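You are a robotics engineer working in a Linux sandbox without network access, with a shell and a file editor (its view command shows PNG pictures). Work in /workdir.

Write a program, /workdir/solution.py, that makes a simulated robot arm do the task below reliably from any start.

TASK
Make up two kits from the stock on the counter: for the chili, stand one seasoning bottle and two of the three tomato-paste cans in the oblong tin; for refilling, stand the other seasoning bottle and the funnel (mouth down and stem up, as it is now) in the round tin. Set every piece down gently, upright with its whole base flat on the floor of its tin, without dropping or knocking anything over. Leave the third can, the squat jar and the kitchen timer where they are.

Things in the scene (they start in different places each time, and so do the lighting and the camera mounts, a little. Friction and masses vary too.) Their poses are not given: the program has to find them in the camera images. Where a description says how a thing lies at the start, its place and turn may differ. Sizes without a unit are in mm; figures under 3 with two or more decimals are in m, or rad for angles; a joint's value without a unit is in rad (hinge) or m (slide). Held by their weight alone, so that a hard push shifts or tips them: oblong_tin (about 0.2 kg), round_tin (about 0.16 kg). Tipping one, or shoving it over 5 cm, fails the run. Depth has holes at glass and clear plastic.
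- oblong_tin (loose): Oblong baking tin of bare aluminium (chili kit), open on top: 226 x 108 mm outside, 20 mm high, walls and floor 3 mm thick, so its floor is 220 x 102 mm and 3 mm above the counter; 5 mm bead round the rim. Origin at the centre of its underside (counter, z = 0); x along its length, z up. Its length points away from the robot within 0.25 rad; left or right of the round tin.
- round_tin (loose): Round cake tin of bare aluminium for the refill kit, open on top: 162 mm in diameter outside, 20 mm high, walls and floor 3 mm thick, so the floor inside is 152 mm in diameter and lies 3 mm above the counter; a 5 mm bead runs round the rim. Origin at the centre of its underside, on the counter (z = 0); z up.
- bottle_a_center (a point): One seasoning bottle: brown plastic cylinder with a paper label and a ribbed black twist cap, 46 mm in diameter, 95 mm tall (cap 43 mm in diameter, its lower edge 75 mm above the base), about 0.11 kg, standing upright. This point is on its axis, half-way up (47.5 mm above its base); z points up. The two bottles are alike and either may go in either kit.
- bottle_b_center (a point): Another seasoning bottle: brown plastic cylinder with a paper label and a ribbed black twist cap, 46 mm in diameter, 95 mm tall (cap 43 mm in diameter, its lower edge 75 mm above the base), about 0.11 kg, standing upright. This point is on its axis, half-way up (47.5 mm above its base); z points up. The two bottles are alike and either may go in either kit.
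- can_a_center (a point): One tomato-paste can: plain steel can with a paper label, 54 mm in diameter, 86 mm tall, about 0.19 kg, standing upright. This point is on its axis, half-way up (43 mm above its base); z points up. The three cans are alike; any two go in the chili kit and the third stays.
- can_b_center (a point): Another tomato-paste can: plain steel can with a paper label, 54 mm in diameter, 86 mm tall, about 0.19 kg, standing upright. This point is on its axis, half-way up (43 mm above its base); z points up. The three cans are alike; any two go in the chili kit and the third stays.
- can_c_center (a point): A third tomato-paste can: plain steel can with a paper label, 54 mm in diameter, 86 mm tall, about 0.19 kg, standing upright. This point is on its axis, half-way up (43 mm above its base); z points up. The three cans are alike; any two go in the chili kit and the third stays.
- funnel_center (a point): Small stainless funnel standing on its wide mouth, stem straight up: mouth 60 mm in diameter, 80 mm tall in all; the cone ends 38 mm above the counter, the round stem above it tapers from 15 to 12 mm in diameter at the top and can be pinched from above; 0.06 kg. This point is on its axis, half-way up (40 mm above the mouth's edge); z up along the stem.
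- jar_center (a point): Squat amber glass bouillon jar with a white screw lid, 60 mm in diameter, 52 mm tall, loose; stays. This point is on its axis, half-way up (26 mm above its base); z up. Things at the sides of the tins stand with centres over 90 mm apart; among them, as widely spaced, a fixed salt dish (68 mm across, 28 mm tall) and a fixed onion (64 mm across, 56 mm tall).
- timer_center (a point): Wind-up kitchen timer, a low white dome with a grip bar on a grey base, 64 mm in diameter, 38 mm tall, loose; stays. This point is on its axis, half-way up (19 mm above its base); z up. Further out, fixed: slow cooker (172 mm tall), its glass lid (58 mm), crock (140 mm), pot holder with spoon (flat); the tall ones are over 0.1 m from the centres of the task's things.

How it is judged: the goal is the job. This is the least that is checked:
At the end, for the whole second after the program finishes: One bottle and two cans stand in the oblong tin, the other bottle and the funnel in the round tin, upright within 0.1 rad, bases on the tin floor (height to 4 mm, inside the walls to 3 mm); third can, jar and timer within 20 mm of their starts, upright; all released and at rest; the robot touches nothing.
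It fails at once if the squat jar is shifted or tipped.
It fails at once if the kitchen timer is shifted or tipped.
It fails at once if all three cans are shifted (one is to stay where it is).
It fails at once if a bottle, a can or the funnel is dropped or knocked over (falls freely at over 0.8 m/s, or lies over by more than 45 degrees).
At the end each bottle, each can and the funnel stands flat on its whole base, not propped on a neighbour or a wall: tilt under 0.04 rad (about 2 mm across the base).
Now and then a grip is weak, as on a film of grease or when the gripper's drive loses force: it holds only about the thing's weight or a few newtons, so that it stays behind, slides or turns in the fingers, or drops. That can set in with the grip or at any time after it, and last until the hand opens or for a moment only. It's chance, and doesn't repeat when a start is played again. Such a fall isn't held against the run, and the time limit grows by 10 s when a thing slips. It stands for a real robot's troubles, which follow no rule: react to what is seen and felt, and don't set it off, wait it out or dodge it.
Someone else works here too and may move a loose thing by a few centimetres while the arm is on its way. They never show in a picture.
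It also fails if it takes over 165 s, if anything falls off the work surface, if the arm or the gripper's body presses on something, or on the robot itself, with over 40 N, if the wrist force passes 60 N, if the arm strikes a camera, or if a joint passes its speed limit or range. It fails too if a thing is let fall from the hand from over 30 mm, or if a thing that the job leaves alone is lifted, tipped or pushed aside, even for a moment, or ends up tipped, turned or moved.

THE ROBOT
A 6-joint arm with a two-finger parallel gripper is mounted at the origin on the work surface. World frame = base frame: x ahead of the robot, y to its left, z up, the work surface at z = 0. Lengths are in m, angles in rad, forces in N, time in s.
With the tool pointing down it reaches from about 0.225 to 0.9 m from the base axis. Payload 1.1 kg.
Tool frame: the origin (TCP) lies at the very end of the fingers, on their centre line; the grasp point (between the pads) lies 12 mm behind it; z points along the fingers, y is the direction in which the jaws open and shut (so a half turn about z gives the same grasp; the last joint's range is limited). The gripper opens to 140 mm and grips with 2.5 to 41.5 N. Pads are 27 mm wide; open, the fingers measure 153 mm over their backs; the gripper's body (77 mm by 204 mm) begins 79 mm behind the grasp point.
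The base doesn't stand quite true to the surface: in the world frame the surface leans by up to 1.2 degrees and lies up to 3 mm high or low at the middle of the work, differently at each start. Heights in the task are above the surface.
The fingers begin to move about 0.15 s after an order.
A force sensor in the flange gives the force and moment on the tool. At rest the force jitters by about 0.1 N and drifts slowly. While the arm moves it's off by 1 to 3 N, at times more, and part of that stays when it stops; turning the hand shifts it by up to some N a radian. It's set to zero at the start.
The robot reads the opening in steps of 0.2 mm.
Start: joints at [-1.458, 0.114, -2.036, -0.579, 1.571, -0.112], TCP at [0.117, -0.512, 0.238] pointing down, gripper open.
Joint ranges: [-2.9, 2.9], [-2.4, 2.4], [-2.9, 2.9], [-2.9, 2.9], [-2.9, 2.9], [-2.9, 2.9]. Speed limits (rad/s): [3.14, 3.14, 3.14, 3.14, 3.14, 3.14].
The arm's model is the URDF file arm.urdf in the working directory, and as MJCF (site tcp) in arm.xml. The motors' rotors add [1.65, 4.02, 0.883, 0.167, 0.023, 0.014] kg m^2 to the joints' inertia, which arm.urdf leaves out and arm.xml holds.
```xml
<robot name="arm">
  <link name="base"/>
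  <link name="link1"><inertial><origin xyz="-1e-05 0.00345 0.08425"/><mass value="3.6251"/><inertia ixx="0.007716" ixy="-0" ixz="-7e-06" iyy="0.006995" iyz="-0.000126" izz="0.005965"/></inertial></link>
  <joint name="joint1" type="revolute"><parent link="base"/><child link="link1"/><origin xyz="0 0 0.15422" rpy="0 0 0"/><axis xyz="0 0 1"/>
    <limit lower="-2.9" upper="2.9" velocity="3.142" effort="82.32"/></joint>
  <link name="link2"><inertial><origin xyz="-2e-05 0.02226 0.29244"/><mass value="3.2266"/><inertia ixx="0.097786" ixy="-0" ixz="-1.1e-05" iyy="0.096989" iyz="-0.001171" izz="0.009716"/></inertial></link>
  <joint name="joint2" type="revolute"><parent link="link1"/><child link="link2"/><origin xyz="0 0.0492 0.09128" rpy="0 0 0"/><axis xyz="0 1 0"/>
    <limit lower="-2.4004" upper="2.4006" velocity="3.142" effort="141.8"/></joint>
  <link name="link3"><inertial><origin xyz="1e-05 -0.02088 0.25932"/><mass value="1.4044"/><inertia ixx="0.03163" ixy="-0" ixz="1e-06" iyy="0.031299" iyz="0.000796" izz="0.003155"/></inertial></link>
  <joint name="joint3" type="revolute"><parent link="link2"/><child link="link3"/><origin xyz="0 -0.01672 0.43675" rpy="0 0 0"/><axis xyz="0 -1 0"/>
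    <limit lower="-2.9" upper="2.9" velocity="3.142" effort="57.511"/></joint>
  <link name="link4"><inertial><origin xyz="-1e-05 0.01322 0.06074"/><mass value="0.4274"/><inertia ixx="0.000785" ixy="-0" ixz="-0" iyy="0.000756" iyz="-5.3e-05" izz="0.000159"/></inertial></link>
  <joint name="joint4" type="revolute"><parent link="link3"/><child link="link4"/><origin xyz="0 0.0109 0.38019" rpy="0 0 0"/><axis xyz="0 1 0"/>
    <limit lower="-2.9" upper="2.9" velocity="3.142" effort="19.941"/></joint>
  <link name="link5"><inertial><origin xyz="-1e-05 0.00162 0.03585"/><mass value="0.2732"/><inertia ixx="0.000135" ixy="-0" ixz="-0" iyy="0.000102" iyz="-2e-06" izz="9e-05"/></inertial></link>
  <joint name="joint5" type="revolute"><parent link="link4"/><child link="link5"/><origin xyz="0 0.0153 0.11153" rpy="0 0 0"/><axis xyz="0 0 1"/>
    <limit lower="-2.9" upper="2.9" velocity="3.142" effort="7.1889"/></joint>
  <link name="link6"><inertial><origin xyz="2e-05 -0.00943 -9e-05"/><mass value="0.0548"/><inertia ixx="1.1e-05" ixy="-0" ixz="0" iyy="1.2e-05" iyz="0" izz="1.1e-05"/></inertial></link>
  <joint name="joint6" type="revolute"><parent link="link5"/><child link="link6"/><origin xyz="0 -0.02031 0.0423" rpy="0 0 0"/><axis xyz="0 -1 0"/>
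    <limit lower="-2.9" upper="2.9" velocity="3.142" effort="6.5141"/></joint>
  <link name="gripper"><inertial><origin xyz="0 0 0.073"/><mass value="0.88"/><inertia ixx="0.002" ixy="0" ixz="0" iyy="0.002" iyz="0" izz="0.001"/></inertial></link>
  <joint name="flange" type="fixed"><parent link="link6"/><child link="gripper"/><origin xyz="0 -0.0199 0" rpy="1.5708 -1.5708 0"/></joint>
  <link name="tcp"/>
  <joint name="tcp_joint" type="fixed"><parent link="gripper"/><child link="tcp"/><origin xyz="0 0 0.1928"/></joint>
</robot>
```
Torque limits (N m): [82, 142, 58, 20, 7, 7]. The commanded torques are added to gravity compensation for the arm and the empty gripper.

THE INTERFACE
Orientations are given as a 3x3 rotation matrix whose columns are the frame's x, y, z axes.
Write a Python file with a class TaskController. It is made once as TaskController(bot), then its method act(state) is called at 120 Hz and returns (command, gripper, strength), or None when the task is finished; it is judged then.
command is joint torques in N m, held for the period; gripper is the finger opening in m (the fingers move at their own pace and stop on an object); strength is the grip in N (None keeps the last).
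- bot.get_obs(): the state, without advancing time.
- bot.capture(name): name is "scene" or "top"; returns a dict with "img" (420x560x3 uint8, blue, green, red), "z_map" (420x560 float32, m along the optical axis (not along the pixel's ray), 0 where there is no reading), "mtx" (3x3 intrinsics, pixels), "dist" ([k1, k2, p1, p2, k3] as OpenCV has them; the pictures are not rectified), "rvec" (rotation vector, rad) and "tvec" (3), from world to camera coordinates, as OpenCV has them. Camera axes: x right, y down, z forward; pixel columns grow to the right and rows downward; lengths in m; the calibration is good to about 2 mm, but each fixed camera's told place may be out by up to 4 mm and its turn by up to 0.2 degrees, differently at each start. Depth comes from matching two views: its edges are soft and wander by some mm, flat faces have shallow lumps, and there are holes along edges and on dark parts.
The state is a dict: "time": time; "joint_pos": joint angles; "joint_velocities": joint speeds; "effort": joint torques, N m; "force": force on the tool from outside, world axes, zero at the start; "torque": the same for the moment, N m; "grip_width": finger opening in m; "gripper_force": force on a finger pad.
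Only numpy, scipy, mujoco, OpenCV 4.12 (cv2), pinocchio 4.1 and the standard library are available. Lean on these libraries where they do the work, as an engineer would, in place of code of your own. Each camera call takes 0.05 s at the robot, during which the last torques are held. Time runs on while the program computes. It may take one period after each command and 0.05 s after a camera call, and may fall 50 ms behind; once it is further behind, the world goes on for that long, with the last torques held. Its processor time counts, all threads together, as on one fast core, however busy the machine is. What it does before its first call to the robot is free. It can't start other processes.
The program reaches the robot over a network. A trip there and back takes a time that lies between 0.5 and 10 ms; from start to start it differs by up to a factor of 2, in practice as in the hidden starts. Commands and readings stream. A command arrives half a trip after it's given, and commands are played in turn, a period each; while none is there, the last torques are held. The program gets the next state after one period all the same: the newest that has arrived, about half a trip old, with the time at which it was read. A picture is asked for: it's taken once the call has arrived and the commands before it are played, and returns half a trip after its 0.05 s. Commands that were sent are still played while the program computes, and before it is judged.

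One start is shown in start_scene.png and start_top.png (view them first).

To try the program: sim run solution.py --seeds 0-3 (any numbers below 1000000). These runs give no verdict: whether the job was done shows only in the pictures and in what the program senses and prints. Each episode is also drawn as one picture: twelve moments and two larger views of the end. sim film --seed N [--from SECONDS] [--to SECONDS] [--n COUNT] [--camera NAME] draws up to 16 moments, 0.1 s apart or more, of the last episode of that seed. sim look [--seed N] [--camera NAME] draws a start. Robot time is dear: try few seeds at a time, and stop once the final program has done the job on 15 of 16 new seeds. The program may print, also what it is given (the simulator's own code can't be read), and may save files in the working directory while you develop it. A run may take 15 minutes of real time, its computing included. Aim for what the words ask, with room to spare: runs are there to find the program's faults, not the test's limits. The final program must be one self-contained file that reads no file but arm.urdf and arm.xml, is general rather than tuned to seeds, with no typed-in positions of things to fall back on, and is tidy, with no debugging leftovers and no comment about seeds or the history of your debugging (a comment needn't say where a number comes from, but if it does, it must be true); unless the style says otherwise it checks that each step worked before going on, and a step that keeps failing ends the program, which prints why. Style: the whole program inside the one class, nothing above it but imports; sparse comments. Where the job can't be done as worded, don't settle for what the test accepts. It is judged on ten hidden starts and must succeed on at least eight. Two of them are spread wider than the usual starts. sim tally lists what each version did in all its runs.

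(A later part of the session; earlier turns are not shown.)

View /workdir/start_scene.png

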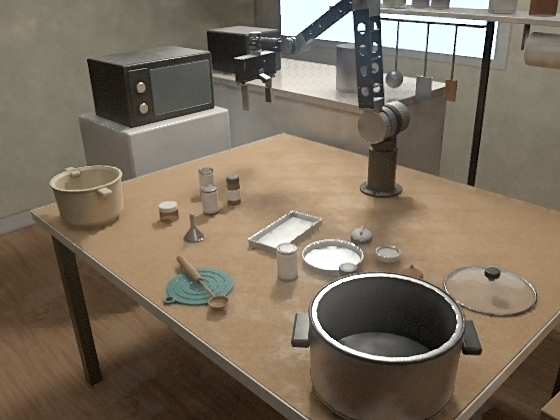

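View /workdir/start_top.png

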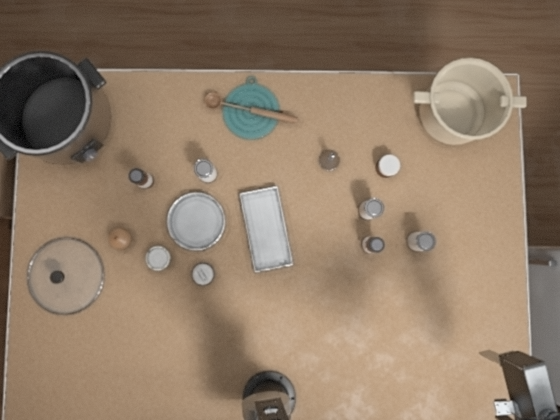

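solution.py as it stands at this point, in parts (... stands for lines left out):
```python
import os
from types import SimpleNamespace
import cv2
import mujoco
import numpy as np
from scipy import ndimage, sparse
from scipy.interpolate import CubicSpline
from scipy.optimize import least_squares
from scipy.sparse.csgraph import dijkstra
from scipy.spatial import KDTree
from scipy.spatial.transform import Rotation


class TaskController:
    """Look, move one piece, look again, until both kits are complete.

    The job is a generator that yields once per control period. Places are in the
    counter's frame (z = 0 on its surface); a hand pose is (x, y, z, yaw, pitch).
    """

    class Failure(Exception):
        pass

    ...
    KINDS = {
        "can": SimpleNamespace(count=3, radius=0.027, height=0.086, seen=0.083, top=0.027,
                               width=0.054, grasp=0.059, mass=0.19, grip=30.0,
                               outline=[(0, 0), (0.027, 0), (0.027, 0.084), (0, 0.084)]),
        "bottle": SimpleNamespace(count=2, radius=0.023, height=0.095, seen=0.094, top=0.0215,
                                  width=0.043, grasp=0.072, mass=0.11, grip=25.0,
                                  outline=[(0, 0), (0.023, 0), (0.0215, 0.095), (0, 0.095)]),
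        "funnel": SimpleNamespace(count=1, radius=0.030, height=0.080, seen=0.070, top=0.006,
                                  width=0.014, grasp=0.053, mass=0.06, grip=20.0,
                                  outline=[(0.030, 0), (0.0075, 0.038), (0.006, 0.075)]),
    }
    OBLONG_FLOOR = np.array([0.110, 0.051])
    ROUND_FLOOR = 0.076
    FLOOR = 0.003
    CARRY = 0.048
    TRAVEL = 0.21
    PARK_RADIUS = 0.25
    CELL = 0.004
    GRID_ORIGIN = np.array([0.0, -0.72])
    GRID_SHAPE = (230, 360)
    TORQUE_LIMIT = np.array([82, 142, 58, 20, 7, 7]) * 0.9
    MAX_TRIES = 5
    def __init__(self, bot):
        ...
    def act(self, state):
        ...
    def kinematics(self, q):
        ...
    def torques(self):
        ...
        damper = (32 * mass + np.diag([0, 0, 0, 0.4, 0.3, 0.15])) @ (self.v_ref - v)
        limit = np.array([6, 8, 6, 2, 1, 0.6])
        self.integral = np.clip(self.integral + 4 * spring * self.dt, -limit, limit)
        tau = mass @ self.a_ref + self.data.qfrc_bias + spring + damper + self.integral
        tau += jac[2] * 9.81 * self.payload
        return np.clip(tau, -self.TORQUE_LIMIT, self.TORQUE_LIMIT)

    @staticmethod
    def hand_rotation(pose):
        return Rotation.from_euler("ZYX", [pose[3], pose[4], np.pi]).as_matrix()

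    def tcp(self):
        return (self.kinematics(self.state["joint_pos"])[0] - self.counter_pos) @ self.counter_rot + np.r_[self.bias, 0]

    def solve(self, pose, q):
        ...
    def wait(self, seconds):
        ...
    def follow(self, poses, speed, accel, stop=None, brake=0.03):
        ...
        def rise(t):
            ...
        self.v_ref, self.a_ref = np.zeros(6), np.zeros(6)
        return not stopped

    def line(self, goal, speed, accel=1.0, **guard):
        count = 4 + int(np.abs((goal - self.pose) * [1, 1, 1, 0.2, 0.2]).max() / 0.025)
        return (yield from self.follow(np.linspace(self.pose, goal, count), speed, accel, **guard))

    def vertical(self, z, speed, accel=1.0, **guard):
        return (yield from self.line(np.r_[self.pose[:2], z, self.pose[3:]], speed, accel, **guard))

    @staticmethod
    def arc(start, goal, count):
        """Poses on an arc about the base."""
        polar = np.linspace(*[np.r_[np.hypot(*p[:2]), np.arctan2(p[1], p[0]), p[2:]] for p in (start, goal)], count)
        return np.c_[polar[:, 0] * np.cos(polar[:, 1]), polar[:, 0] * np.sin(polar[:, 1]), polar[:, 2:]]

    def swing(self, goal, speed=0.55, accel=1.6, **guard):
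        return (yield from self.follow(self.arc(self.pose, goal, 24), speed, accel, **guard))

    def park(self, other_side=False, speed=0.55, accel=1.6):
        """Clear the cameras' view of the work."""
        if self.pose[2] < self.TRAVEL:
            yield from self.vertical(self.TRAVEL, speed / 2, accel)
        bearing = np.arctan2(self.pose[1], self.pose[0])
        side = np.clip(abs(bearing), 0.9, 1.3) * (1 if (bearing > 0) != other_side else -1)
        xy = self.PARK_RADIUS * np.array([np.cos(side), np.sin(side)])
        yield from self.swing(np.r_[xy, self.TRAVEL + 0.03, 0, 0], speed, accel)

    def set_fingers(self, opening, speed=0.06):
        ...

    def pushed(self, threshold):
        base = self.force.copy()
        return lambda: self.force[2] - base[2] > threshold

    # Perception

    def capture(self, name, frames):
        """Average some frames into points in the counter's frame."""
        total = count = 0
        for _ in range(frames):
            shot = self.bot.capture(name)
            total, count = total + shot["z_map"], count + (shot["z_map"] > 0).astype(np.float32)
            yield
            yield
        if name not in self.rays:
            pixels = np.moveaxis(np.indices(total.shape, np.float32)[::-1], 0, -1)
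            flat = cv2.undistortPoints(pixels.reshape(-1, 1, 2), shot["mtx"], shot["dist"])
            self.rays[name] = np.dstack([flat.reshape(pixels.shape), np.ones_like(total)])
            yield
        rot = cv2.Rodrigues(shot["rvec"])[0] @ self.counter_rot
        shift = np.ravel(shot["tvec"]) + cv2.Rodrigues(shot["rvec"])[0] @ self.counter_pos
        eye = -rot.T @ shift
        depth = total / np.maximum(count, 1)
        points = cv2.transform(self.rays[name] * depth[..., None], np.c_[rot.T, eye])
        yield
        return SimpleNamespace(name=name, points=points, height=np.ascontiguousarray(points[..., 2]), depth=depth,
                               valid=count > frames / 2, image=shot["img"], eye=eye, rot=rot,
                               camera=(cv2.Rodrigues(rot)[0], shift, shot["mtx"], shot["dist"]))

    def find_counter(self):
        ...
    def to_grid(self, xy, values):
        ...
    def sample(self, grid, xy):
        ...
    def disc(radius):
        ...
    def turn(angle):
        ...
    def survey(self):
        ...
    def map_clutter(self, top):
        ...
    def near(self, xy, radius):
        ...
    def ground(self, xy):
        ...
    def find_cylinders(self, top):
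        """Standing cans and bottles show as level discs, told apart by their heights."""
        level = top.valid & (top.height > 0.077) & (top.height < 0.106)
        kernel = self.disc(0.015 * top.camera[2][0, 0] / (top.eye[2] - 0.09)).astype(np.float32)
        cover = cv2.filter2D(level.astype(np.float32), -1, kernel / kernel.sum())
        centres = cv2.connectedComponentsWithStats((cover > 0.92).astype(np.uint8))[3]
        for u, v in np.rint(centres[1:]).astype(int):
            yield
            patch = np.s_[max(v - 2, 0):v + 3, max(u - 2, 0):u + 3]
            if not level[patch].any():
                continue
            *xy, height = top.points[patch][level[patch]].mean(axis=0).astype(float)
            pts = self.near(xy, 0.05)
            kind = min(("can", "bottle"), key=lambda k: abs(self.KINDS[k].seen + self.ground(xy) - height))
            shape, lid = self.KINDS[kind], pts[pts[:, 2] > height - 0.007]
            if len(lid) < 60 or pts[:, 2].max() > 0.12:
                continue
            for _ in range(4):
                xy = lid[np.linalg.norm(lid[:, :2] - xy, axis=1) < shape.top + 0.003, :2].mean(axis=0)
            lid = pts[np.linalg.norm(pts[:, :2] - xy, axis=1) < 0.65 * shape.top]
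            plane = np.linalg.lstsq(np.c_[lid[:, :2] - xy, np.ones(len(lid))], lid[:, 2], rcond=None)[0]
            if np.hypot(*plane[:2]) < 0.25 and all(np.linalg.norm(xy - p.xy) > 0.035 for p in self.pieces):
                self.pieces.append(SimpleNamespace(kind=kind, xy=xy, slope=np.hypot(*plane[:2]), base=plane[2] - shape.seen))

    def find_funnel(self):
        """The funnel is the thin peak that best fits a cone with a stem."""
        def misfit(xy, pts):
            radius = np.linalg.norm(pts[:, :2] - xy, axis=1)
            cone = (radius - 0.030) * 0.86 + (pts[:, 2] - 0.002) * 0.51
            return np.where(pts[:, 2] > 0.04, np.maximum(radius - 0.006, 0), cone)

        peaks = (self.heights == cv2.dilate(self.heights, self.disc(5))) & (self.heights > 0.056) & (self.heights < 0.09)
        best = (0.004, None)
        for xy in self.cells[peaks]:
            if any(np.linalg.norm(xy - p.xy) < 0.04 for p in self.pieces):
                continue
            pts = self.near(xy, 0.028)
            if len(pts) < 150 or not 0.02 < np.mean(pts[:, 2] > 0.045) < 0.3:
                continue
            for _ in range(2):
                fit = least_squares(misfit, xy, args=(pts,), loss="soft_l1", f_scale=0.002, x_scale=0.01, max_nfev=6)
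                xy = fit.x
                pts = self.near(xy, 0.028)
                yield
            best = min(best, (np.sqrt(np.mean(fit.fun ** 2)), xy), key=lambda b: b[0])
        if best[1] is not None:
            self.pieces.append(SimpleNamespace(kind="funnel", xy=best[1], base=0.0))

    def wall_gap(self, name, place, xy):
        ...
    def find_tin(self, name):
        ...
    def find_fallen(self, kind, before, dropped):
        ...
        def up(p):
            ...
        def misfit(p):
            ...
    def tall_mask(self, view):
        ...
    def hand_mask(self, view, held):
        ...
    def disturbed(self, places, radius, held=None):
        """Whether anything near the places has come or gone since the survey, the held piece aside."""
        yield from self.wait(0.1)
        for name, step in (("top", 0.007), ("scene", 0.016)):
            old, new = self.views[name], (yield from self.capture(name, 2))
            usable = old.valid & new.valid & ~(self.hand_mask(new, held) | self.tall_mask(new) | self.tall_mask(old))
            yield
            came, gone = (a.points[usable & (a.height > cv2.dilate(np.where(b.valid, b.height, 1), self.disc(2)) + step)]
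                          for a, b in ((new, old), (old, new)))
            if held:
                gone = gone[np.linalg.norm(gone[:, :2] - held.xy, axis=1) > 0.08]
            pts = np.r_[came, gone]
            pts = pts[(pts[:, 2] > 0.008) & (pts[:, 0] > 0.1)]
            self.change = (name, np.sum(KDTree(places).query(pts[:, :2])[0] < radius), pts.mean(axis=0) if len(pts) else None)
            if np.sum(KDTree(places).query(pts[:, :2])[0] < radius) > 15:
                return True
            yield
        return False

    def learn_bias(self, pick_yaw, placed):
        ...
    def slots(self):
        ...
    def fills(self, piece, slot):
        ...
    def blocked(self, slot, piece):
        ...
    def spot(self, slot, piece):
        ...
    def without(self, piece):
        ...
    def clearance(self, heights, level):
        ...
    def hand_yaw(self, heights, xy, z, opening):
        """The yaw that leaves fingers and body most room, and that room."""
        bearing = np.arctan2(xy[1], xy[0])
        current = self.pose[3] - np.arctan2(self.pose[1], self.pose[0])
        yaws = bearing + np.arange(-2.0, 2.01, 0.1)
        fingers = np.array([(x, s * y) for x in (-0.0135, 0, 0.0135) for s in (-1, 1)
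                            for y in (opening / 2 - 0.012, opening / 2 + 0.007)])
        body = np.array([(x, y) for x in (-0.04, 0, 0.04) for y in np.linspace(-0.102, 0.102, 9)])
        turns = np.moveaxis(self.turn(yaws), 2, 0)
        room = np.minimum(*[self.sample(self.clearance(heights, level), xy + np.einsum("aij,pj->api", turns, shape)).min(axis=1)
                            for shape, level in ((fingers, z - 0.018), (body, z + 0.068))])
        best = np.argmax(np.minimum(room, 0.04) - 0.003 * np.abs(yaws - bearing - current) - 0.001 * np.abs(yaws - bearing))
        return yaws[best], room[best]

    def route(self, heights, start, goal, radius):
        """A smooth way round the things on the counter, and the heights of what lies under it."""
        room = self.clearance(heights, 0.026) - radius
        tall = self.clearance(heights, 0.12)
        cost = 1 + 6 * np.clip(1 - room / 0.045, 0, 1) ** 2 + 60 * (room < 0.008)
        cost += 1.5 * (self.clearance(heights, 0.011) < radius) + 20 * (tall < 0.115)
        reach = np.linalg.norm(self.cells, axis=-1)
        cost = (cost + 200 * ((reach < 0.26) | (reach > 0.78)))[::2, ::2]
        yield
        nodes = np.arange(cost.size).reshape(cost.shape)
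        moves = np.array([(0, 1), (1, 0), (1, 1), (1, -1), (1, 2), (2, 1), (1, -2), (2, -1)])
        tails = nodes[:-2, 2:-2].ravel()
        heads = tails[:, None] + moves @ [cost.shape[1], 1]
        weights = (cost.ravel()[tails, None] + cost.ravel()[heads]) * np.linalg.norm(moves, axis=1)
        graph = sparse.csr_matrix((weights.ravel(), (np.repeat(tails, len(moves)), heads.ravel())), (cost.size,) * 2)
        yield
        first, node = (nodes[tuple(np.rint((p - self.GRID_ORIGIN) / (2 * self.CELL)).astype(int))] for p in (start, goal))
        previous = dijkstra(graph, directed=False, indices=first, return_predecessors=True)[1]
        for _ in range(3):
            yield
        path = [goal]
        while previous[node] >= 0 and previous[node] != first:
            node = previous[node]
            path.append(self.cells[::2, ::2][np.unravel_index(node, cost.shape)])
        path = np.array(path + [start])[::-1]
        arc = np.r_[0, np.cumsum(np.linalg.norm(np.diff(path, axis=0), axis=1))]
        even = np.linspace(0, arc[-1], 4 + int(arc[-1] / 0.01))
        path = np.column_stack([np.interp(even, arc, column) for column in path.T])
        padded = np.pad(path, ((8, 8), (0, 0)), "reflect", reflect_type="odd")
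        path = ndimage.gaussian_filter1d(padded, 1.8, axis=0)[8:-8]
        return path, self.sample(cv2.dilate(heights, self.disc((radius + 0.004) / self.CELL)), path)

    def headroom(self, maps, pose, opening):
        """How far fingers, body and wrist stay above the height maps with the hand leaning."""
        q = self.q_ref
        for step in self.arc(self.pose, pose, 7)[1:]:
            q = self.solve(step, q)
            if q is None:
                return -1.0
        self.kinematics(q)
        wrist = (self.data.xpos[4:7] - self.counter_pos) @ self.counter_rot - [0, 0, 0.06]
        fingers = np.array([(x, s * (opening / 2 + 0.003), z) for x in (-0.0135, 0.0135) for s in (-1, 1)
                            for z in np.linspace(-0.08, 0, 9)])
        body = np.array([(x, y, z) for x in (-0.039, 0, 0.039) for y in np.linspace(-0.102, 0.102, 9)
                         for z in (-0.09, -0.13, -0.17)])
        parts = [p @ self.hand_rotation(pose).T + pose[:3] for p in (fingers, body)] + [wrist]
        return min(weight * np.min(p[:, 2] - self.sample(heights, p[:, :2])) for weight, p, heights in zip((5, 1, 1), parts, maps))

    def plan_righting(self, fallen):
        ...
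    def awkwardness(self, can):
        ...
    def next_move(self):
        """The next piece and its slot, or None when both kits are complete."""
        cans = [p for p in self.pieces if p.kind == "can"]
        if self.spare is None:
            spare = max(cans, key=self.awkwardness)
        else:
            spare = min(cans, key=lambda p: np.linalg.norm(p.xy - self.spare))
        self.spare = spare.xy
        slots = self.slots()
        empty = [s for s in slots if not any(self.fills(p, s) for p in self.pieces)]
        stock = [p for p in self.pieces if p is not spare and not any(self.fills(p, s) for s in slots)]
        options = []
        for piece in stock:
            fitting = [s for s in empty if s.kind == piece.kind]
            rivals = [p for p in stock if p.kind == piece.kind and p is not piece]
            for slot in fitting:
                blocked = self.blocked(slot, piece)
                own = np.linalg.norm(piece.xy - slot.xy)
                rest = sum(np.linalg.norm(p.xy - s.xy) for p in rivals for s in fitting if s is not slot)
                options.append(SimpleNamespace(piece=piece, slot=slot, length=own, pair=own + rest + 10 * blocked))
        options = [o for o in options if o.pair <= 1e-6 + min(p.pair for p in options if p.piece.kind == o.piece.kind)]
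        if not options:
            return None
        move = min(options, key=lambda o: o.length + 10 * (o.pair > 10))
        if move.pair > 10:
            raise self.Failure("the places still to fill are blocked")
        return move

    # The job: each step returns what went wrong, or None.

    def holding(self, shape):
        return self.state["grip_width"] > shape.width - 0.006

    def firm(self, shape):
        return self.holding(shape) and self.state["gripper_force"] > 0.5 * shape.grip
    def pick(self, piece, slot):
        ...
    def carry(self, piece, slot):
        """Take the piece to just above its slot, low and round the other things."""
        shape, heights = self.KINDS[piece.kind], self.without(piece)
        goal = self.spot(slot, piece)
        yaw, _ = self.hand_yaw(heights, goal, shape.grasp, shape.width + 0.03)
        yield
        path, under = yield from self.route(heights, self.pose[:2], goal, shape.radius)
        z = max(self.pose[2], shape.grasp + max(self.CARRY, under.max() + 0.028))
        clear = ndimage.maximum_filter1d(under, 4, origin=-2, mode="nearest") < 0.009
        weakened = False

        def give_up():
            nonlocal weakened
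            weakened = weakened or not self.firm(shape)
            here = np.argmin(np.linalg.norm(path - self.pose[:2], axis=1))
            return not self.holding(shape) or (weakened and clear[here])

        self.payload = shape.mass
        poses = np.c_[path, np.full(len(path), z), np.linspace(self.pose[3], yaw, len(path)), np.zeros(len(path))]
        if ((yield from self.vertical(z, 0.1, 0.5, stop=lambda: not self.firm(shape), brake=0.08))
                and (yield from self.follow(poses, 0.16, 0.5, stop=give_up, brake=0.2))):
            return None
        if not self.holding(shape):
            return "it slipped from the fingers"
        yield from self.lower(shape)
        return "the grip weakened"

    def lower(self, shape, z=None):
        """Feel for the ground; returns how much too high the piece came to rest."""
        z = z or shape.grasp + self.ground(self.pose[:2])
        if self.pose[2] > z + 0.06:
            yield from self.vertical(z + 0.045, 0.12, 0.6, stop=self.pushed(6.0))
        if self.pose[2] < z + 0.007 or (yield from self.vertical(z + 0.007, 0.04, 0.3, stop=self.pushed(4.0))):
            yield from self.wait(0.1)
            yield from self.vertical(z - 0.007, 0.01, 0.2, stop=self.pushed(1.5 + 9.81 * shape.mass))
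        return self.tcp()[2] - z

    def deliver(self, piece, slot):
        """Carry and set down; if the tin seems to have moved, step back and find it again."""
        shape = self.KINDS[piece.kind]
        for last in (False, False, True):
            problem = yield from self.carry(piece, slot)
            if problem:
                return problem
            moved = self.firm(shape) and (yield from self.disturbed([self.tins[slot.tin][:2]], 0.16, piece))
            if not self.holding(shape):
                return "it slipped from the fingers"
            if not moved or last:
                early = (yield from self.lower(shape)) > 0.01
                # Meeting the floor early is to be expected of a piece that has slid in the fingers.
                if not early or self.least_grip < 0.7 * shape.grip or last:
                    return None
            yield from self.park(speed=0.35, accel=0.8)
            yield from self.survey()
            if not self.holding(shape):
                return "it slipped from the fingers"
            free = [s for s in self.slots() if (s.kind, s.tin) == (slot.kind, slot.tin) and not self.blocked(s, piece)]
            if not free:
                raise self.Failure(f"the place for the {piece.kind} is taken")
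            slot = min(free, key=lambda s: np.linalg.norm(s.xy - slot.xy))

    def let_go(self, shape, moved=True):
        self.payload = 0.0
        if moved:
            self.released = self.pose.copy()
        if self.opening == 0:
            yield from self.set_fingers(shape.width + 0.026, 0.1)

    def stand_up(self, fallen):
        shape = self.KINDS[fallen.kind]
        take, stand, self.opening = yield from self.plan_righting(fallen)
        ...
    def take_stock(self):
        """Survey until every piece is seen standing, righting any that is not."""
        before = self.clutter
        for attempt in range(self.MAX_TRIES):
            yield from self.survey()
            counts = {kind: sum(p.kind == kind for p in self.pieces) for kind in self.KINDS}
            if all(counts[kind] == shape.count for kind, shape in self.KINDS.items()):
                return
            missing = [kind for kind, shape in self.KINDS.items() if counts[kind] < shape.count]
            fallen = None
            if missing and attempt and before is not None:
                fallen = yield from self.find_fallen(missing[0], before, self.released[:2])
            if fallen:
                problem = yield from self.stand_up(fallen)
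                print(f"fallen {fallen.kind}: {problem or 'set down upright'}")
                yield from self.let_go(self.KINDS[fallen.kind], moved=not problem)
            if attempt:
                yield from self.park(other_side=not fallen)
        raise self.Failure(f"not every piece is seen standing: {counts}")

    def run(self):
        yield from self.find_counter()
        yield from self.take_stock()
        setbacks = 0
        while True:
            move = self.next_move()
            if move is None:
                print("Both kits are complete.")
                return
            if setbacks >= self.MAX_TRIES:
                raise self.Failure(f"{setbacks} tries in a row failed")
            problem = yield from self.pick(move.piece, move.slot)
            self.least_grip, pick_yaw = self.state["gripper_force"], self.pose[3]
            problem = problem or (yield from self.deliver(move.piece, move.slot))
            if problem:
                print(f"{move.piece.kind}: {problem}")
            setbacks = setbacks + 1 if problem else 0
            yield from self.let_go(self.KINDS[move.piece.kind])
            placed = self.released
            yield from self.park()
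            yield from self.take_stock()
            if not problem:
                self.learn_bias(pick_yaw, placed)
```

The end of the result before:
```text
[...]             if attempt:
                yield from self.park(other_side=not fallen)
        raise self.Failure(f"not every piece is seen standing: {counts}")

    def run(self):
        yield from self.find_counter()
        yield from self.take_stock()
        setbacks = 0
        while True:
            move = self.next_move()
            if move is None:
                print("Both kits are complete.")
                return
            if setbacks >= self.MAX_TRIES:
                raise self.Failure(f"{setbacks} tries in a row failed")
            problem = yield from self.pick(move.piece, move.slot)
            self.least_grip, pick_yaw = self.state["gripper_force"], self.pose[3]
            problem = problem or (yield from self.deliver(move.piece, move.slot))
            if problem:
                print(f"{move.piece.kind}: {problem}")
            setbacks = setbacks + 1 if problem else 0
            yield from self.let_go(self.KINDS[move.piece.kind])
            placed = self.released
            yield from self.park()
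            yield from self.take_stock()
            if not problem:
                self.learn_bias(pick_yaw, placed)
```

```bash
cd /workdir; python - <<'E'
s=open('solution.py').read()
def cut(a,b,new):
    global s
    i=s.index(a);j=s.index(b,i) if b else len(s)
    s=s[:i]+new+s[j:]
def rep(a,b):
    global s
    assert s.count(a)==1,a
    s=s.replace(a,b)
rep("        def misfit(xy, pts):","        def misfit(xy, pts, ground):")
rep("(pts[:, 2] - 0.002) * 0.51","(pts[:, 2] - ground - 0.002) * 0.51")
rep("np.where(pts[:, 2] > 0.04, np.maximum","np.where(pts[:, 2] > ground + 0.04, np.maximum")
rep('''fit = least_squares(misfit, xy, args=(pts,), loss="soft_l1", f_scale=0.002, x_scale=0.01, max_nfev=6)''',
'''fit = least_squares(misfit, xy, args=(pts, self.ground(xy)), loss="soft_l1", f_scale=0.002,
                                    x_scale=0.01, max_nfev=6)''')
rep("best = (0.004, None)","best = (0.0045, None)")
rep("slope=np.hypot(*plane[:2]), ","")
cut("            self.change = ","            if np.sum(KDTree","")
rep("name=name, points=points, height=np.ascontiguousarray(points[..., 2]), depth=depth,","points=points, height=np.ascontiguousarray(points[..., 2]),")
cut("    def line(","    @staticmethod\n    def arc",'''    def vertical(self, z, speed, accel=1.0, **guard):
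        goal = np.r_[self.pose[:2], z, self.pose[3:]]
        poses = np.linspace(self.pose, goal, 4 + int(abs(z - self.pose[2]) / 0.025))
        return (yield from self.follow(poses, speed, accel, **guard))

''')
rep('''accel=1.6, **guard):
        return (yield from self.follow(self.arc(self.pose, goal, 24), speed, accel, **guard))''','''accel=1.6):
        yield from self.follow(self.arc(self.pose, goal, 24), speed, accel)''')
cut("    def lower(","    def let_go(",'''    def lower(self, shape, z):
        """Feel for the ground, expected with the hand at z; returns how much earlier it came."""
        for level, speed, accel, push in ((z + 0.045, 0.12, 0.6, 6.0), (z + 0.007, 0.04, 0.3, 4.0),
                                          (z - 0.007, 0.01, 0.2, 1.5 + 9.81 * shape.mass)):
            if self.pose[2] > level + 0.004:
                touched = self.pushed(push)
                if not (yield from self.vertical(level, speed, accel, stop=lambda: touched() or not self.holding(shape))):
                    break
                yield from self.wait(0.1)
        return self.tcp()[2] - z

    def deliver(self, piece, slot):
        """Carry and set down; if the tin seems to have moved, step back and find it again."""
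        shape = self.KINDS[piece.kind]
        for attempt in range(3):
            problem = yield from self.carry(piece, slot)
            if problem:
                return problem
            if not (self.firm(shape) and (yield from self.disturbed([self.tins[slot.tin][:2]], 0.16, piece))):
                early = yield from self.lower(shape, shape.grasp + self.FLOOR)
                if not self.holding(shape):
                    return "it slipped from the fingers"
                # A stop at the rim's height is suspect, unless the piece may have slid in a weak grip.
                if attempt or not 0.012 < early < 0.022 or self.least_grip < 0.7 * shape.grip:
                    return None
            yield from self.park(speed=0.35, accel=0.8)
            yield from self.survey()
            if not self.holding(shape):
                return "it slipped from the fingers"
            free = [s for s in self.slots() if (s.kind, s.tin) == (slot.kind, slot.tin) and not self.blocked(s, piece)]
            if not free:
                raise self.Failure(f"the place for the {piece.kind} is taken")
            slot = min(free, key=lambda s: np.linalg.norm(s.xy - slot.xy))
        raise self.Failure(f"the {slot.tin} tin does not stay in place")

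''')
rep('''        yield from self.lower(shape)
''','''        yield from self.lower(shape, shape.grasp + self.ground(self.pose[:2]))
''')
cut("        options = []\n","    # The job: each",'''        options = []
        for piece in stock:
            fitting = [s for s in empty if s.kind == piece.kind]
            rivals = [p for p in stock if p.kind == piece.kind and p is not piece]
            for slot in fitting:
                if not self.blocked(slot, piece):
                    own = np.linalg.norm(piece.xy - slot.xy)
                    rest = sum(np.linalg.norm(p.xy - s.xy) for p in rivals for s in fitting if s is not slot)
                    options.append(SimpleNamespace(piece=piece, slot=slot, own=own, total=own + rest, left=len(empty)))
        if empty and not options:
            raise self.Failure("the places still to fill are blocked")
        # Pair like pieces with slots for the least carrying, then take the shortest carry first.
        paired = [o for o in options if all(o.total <= p.total + 1e-6 for p in options if p.slot.kind == o.slot.kind)]
        return min(paired, key=lambda o: o.own, default=None)

''')
cut("    def run(",None,'''    def run(self):
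        yield from self.find_counter()
        yield from self.take_stock()
        tries = Counter()
        while move := self.next_move():
            tries[move.left] += 1
            if tries[move.left] > self.MAX_TRIES:
                raise self.Failure(f"no progress in {self.MAX_TRIES} tries, with {move.left} pieces still to place")
            problem = yield from self.pick(move.piece, move.slot)
            self.least_grip, pick_yaw = self.state["gripper_force"], self.pose[3]
            problem = problem or (yield from self.deliver(move.piece, move.slot))
            if problem:
                print(f"{move.piece.kind}: {problem}")
            self.released = self.pose.copy()
            yield from self.let_go(self.KINDS[move.piece.kind])
            yield from self.park()
            yield from self.take_stock()
            if not problem:
                self.learn_bias(pick_yaw, self.released)
        print("Both kits are complete.")
''')
rep('''    def let_go(self, shape, moved=True):
        self.payload = 0.0
        if moved:
            self.released = self.pose.copy()
''','''    def let_go(self, shape):
        self.payload = 0.0
''')
rep('''                yield from self.let_go(self.KINDS[fallen.kind], moved=not problem)
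''','''                if not problem:
                    self.released = self.pose.copy()
                yield from self.let_go(self.KINDS[fallen.kind])
''')
rep('''            if not problem:
                self.learn_bias(pick_yaw, self.released)''','''            if not problem:
                self.learn_bias(pick_yaw, placed)''')
rep('''            self.released = self.pose.copy()
            yield from self.let_go(self.KINDS[move''','''            self.released = placed = self.pose.copy()
            yield from self.let_go(self.KINDS[move''')
rep("import os\n","import os\nfrom collections import Counter\n")
rep("        arc = np.r_[0, np.cumsum(np.linalg.norm(np.diff(path, axis=0), axis=1))]\n        even = np.linspace(0, arc[-1], 4 + int(arc[-1] / 0.01))\n        path = np.column_stack([np.interp(even, arc, column)","        knots = np.r_[0, np.cumsum(np.linalg.norm(np.diff(path, axis=0), axis=1))]\n        even = np.linspace(0, knots[-1], 4 + int(knots[-1] / 0.01))\n        path = np.column_stack([np.interp(even, knots, column)")
rep('''        return min(weight * np.min(p[:, 2] - self.sample(heights, p[:, :2])) for weight, p, heights in zip((5, 1, 1), parts, maps))''','''        gaps = [np.min(p[:, 2] - self.sample(heights, p[:, :2])) for p, heights in zip(parts, maps)]
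        return min(5 * gaps[0], *gaps[1:])''')
rep('''        room = np.minimum(*[self.sample(self.clearance(heights, level), xy + np.einsum("aij,pj->api", turns, shape)).min(axis=1)
                            for shape, level in ((fingers, z - 0.018), (body, z + 0.068))])
        best = np.argmax(np.minimum(room, 0.04) - 0.003 * np.abs(yaws - bearing - current) - 0.001 * np.abs(yaws - bearing))
''','''        room = np.minimum(*[self.sample(self.clearance(heights, level), xy + part @ turns.swapaxes(1, 2)).min(axis=1)
                            for part, level in ((fingers, z - 0.018), (body, z + 0.068))])
        twists = yaws - bearing
        best = np.argmax(np.minimum(room, 0.04) - 0.003 * np.abs(twists - current) - 0.001 * np.abs(twists))
''')
rep("    def capture(self, name, frames):\n        \"\"\"Average some frames into points in the counter's frame.\"\"\"","    def capture(self, name, frames):\n        \"\"\"Average some frames into points in the counter's frame.\"\"\"")
rep('''    The job is a generator that yields once per control period. Places''','''    The job is a generator that yields once per control period, also within long
    computations, so that the arm stays under control. Places''')
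rep('''so that the arm stays under control. Places are in the
    counter's frame (z = 0 on its surface); a hand pose is (x, y, z, yaw, pitch).''','''so that the arm stays under control. Places are in the counter's
    frame (z = 0 on its surface); a hand pose is (x, y, z, yaw, pitch).''')
open('solution.py','w').write(s)
E
awk 'length>122{print FILENAME":"FNR": "length}' solution.py; grep -n "tin_score\|self.change\|self.note" solution.py; OMP_NUM_THREADS=1 python t8.py; sed -n '/def near/,/def find_fallen/p' solution.py
```

```text
solution.py:405: 125
[[1.300e-03 1.400e-03 8.020e-02 2.620e+02 7.070e-02]
 [1.800e-03 1.700e-03 1.167e-01 2.885e+02 7.340e-02]
 [2.600e-03 2.800e-03 1.498e-01 3.190e+02 7.830e-02]] [[6.200e-03 6.200e-03 1.098e-01 1.730e+02 8.760e-02]] [0.9047619  0.88095238 1.         1.        ] 42
    def near(self, xy, radius):
        pts = self.cloud[np.abs(self.cloud[:, 1] - xy[1]) < radius]
        return pts[np.linalg.norm(pts[:, :2] - xy, axis=1) < radius]

    def ground(self, xy):
        inside = any(self.wall_gap(name, place, xy) > 0 for name, place in self.tins.items())
        return self.FLOOR if inside else 0.0

    def find_cylinders(self, top):
        """Standing cans and bottles show as level discs, told apart by their heights."""
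        level = top.valid & (top.height > 0.077) & (top.height < 0.106)
        kernel = self.disc(0.015 * top.camera[2][0, 0] / (top.eye[2] - 0.09)).astype(np.float32)
        cover = cv2.filter2D(level.astype(np.float32), -1, kernel / kernel.sum())
        centres = cv2.connectedComponentsWithStats((cover > 0.92).astype(np.uint8))[3]
        for u, v in np.rint(centres[1:]).astype(int):
            yield
            patch = np.s_[max(v - 2, 0):v + 3, max(u - 2, 0):u + 3]
            if not level[patch].any():
                continue
            *xy, height = top.points[patch][level[patch]].mean(axis=0).astype(float)
            pts = self.near(xy, 0.05)
            kind = min(("can", "bottle"), key=lambda k: abs(self.KINDS[k].seen + self.ground(xy) - height))
            shape, lid = self.KINDS[kind], pts[pts[:, 2] > height - 0.007]
            if len(lid) < 60 or pts[:, 2].max() > 0.12:
                continue
            for _ in range(4):
                xy = lid[np.linalg.norm(lid[:, :2] - xy, axis=1) < shape.top + 0.003, :2].mean(axis=0)
            lid = pts[np.linalg.norm(pts[:, :2] - xy, axis=1) < 0.65 * shape.top]
            plane = np.linalg.lstsq(np.c_[lid[:, :2] - xy, np.ones(len(lid))], lid[:, 2], rcond=None)[0]
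            if np.hypot(*plane[:2]) < 0.25 and all(np.linalg.norm(xy - p.xy) > 0.035 for p in self.pieces):
                self.pieces.append(SimpleNamespace(kind=kind, xy=xy, base=plane[2] - shape.seen))

    def find_funnel(self):
        """The funnel is the thin peak that best fits a cone with a stem."""
        def misfit(xy, pts, ground):
            radius = np.linalg.norm(pts[:, :2] - xy, axis=1)
            cone = (radius - 0.030) * 0.86 + (pts[:, 2] - ground - 0.002) * 0.51
            return np.where(pts[:, 2] > ground + 0.04, np.maximum(radius - 0.006, 0), cone)

        peaks = (self.heights == cv2.dilate(self.heights, self.disc(5))) & (self.heights > 0.056) & (self.heights < 0.09)
        best = (0.0045, None)
        for xy in self.cells[peaks]:
            if any(np.linalg.norm(xy - p.xy) < 0.04 for p in self.pieces):
                continue
            pts = self.near(xy, 0.028)
            if len(pts) < 150 or not 0.02 < np.mean(pts[:, 2] > 0.045) < 0.3:
                continue
            for _ in range(2):
                fit = least_squares(misfit, xy, args=(pts, self.ground(xy)), loss="soft_l1", f_scale=0.002,
                                    x_scale=0.01, max_nfev=6)
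                xy = fit.x
                pts = self.near(xy, 0.028)
                yield
            best = min(best, (np.sqrt(np.mean(fit.fun ** 2)), xy), key=lambda b: b[0])
        if best[1] is not None:
            self.pieces.append(SimpleNamespace(kind="funnel", xy=best[1], base=0.0))

    def wall_gap(self, name, place, xy):
        """Distance from xy to the inside of a tin's wall, negative beyond it."""
        local = (xy - place[:2]) @ self.turn(place[2])
        if name == "round":
            return self.ROUND_FLOOR - np.linalg.norm(local, axis=-1)
        return np.min(self.OBLONG_FLOOR - np.abs(local), axis=-1)

    def find_tin(self, name):
        """Match the tin's outline to the low ridges, then fit it to the rim's points."""
        clutter = cv2.dilate((self.heights > 0.026).astype(np.uint8), self.disc(2))
        ridges = np.where(clutter > 0, 0, np.minimum(self.heights / 0.012, 1)).astype(np.float32)
        offsets = (np.moveaxis(np.indices((71, 71)), 0, -1) - 35) * self.CELL
        wall = 0.0025 if name == "round" else 0.002
        best = (0, None)
        for angle in np.arange(-0.6, 0.61, 0.06) if name == "oblong" else [0.0]:
            gap = np.abs(self.wall_gap(name, np.array([0, 0, angle]), offsets) + wall)
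            rim, beside = gap < 0.004, (gap > 0.011) & (gap < 0.017)
            score = cv2.filter2D(ridges, -1, (rim / rim.sum() - beside / beside.sum()).astype(np.float32),
                                 borderType=cv2.BORDER_CONSTANT)
            index = np.unravel_index(score.argmax(), score.shape)
            best = max(best, (score[index], np.r_[self.cells[index], angle]), key=lambda b: b[0])
            yield
        if best[0] < 0.3:
            raise self.Failure(f"the {name} tin is not to be seen")
        place = best[1]
        pts = self.near(place[:2], 0.14)
        pts = pts[(pts[:, 2] > 0.008) & (self.sample(clutter, pts[:, :2]) == 0)]
        pts = pts[np.abs(self.wall_gap(name, place, pts[:, :2]) + wall) < 0.01]
        fit = least_squares(lambda p: np.r_[self.wall_gap(name, p, pts[:, :2]) + wall, 1e-3 * (p[2] - place[2])],
                            place, x_scale=[0.01, 0.01, 0.1], max_nfev=6)
        self.tins[name] = fit.x
        yield

    def find_fallen(self, kind, before, dropped):
```

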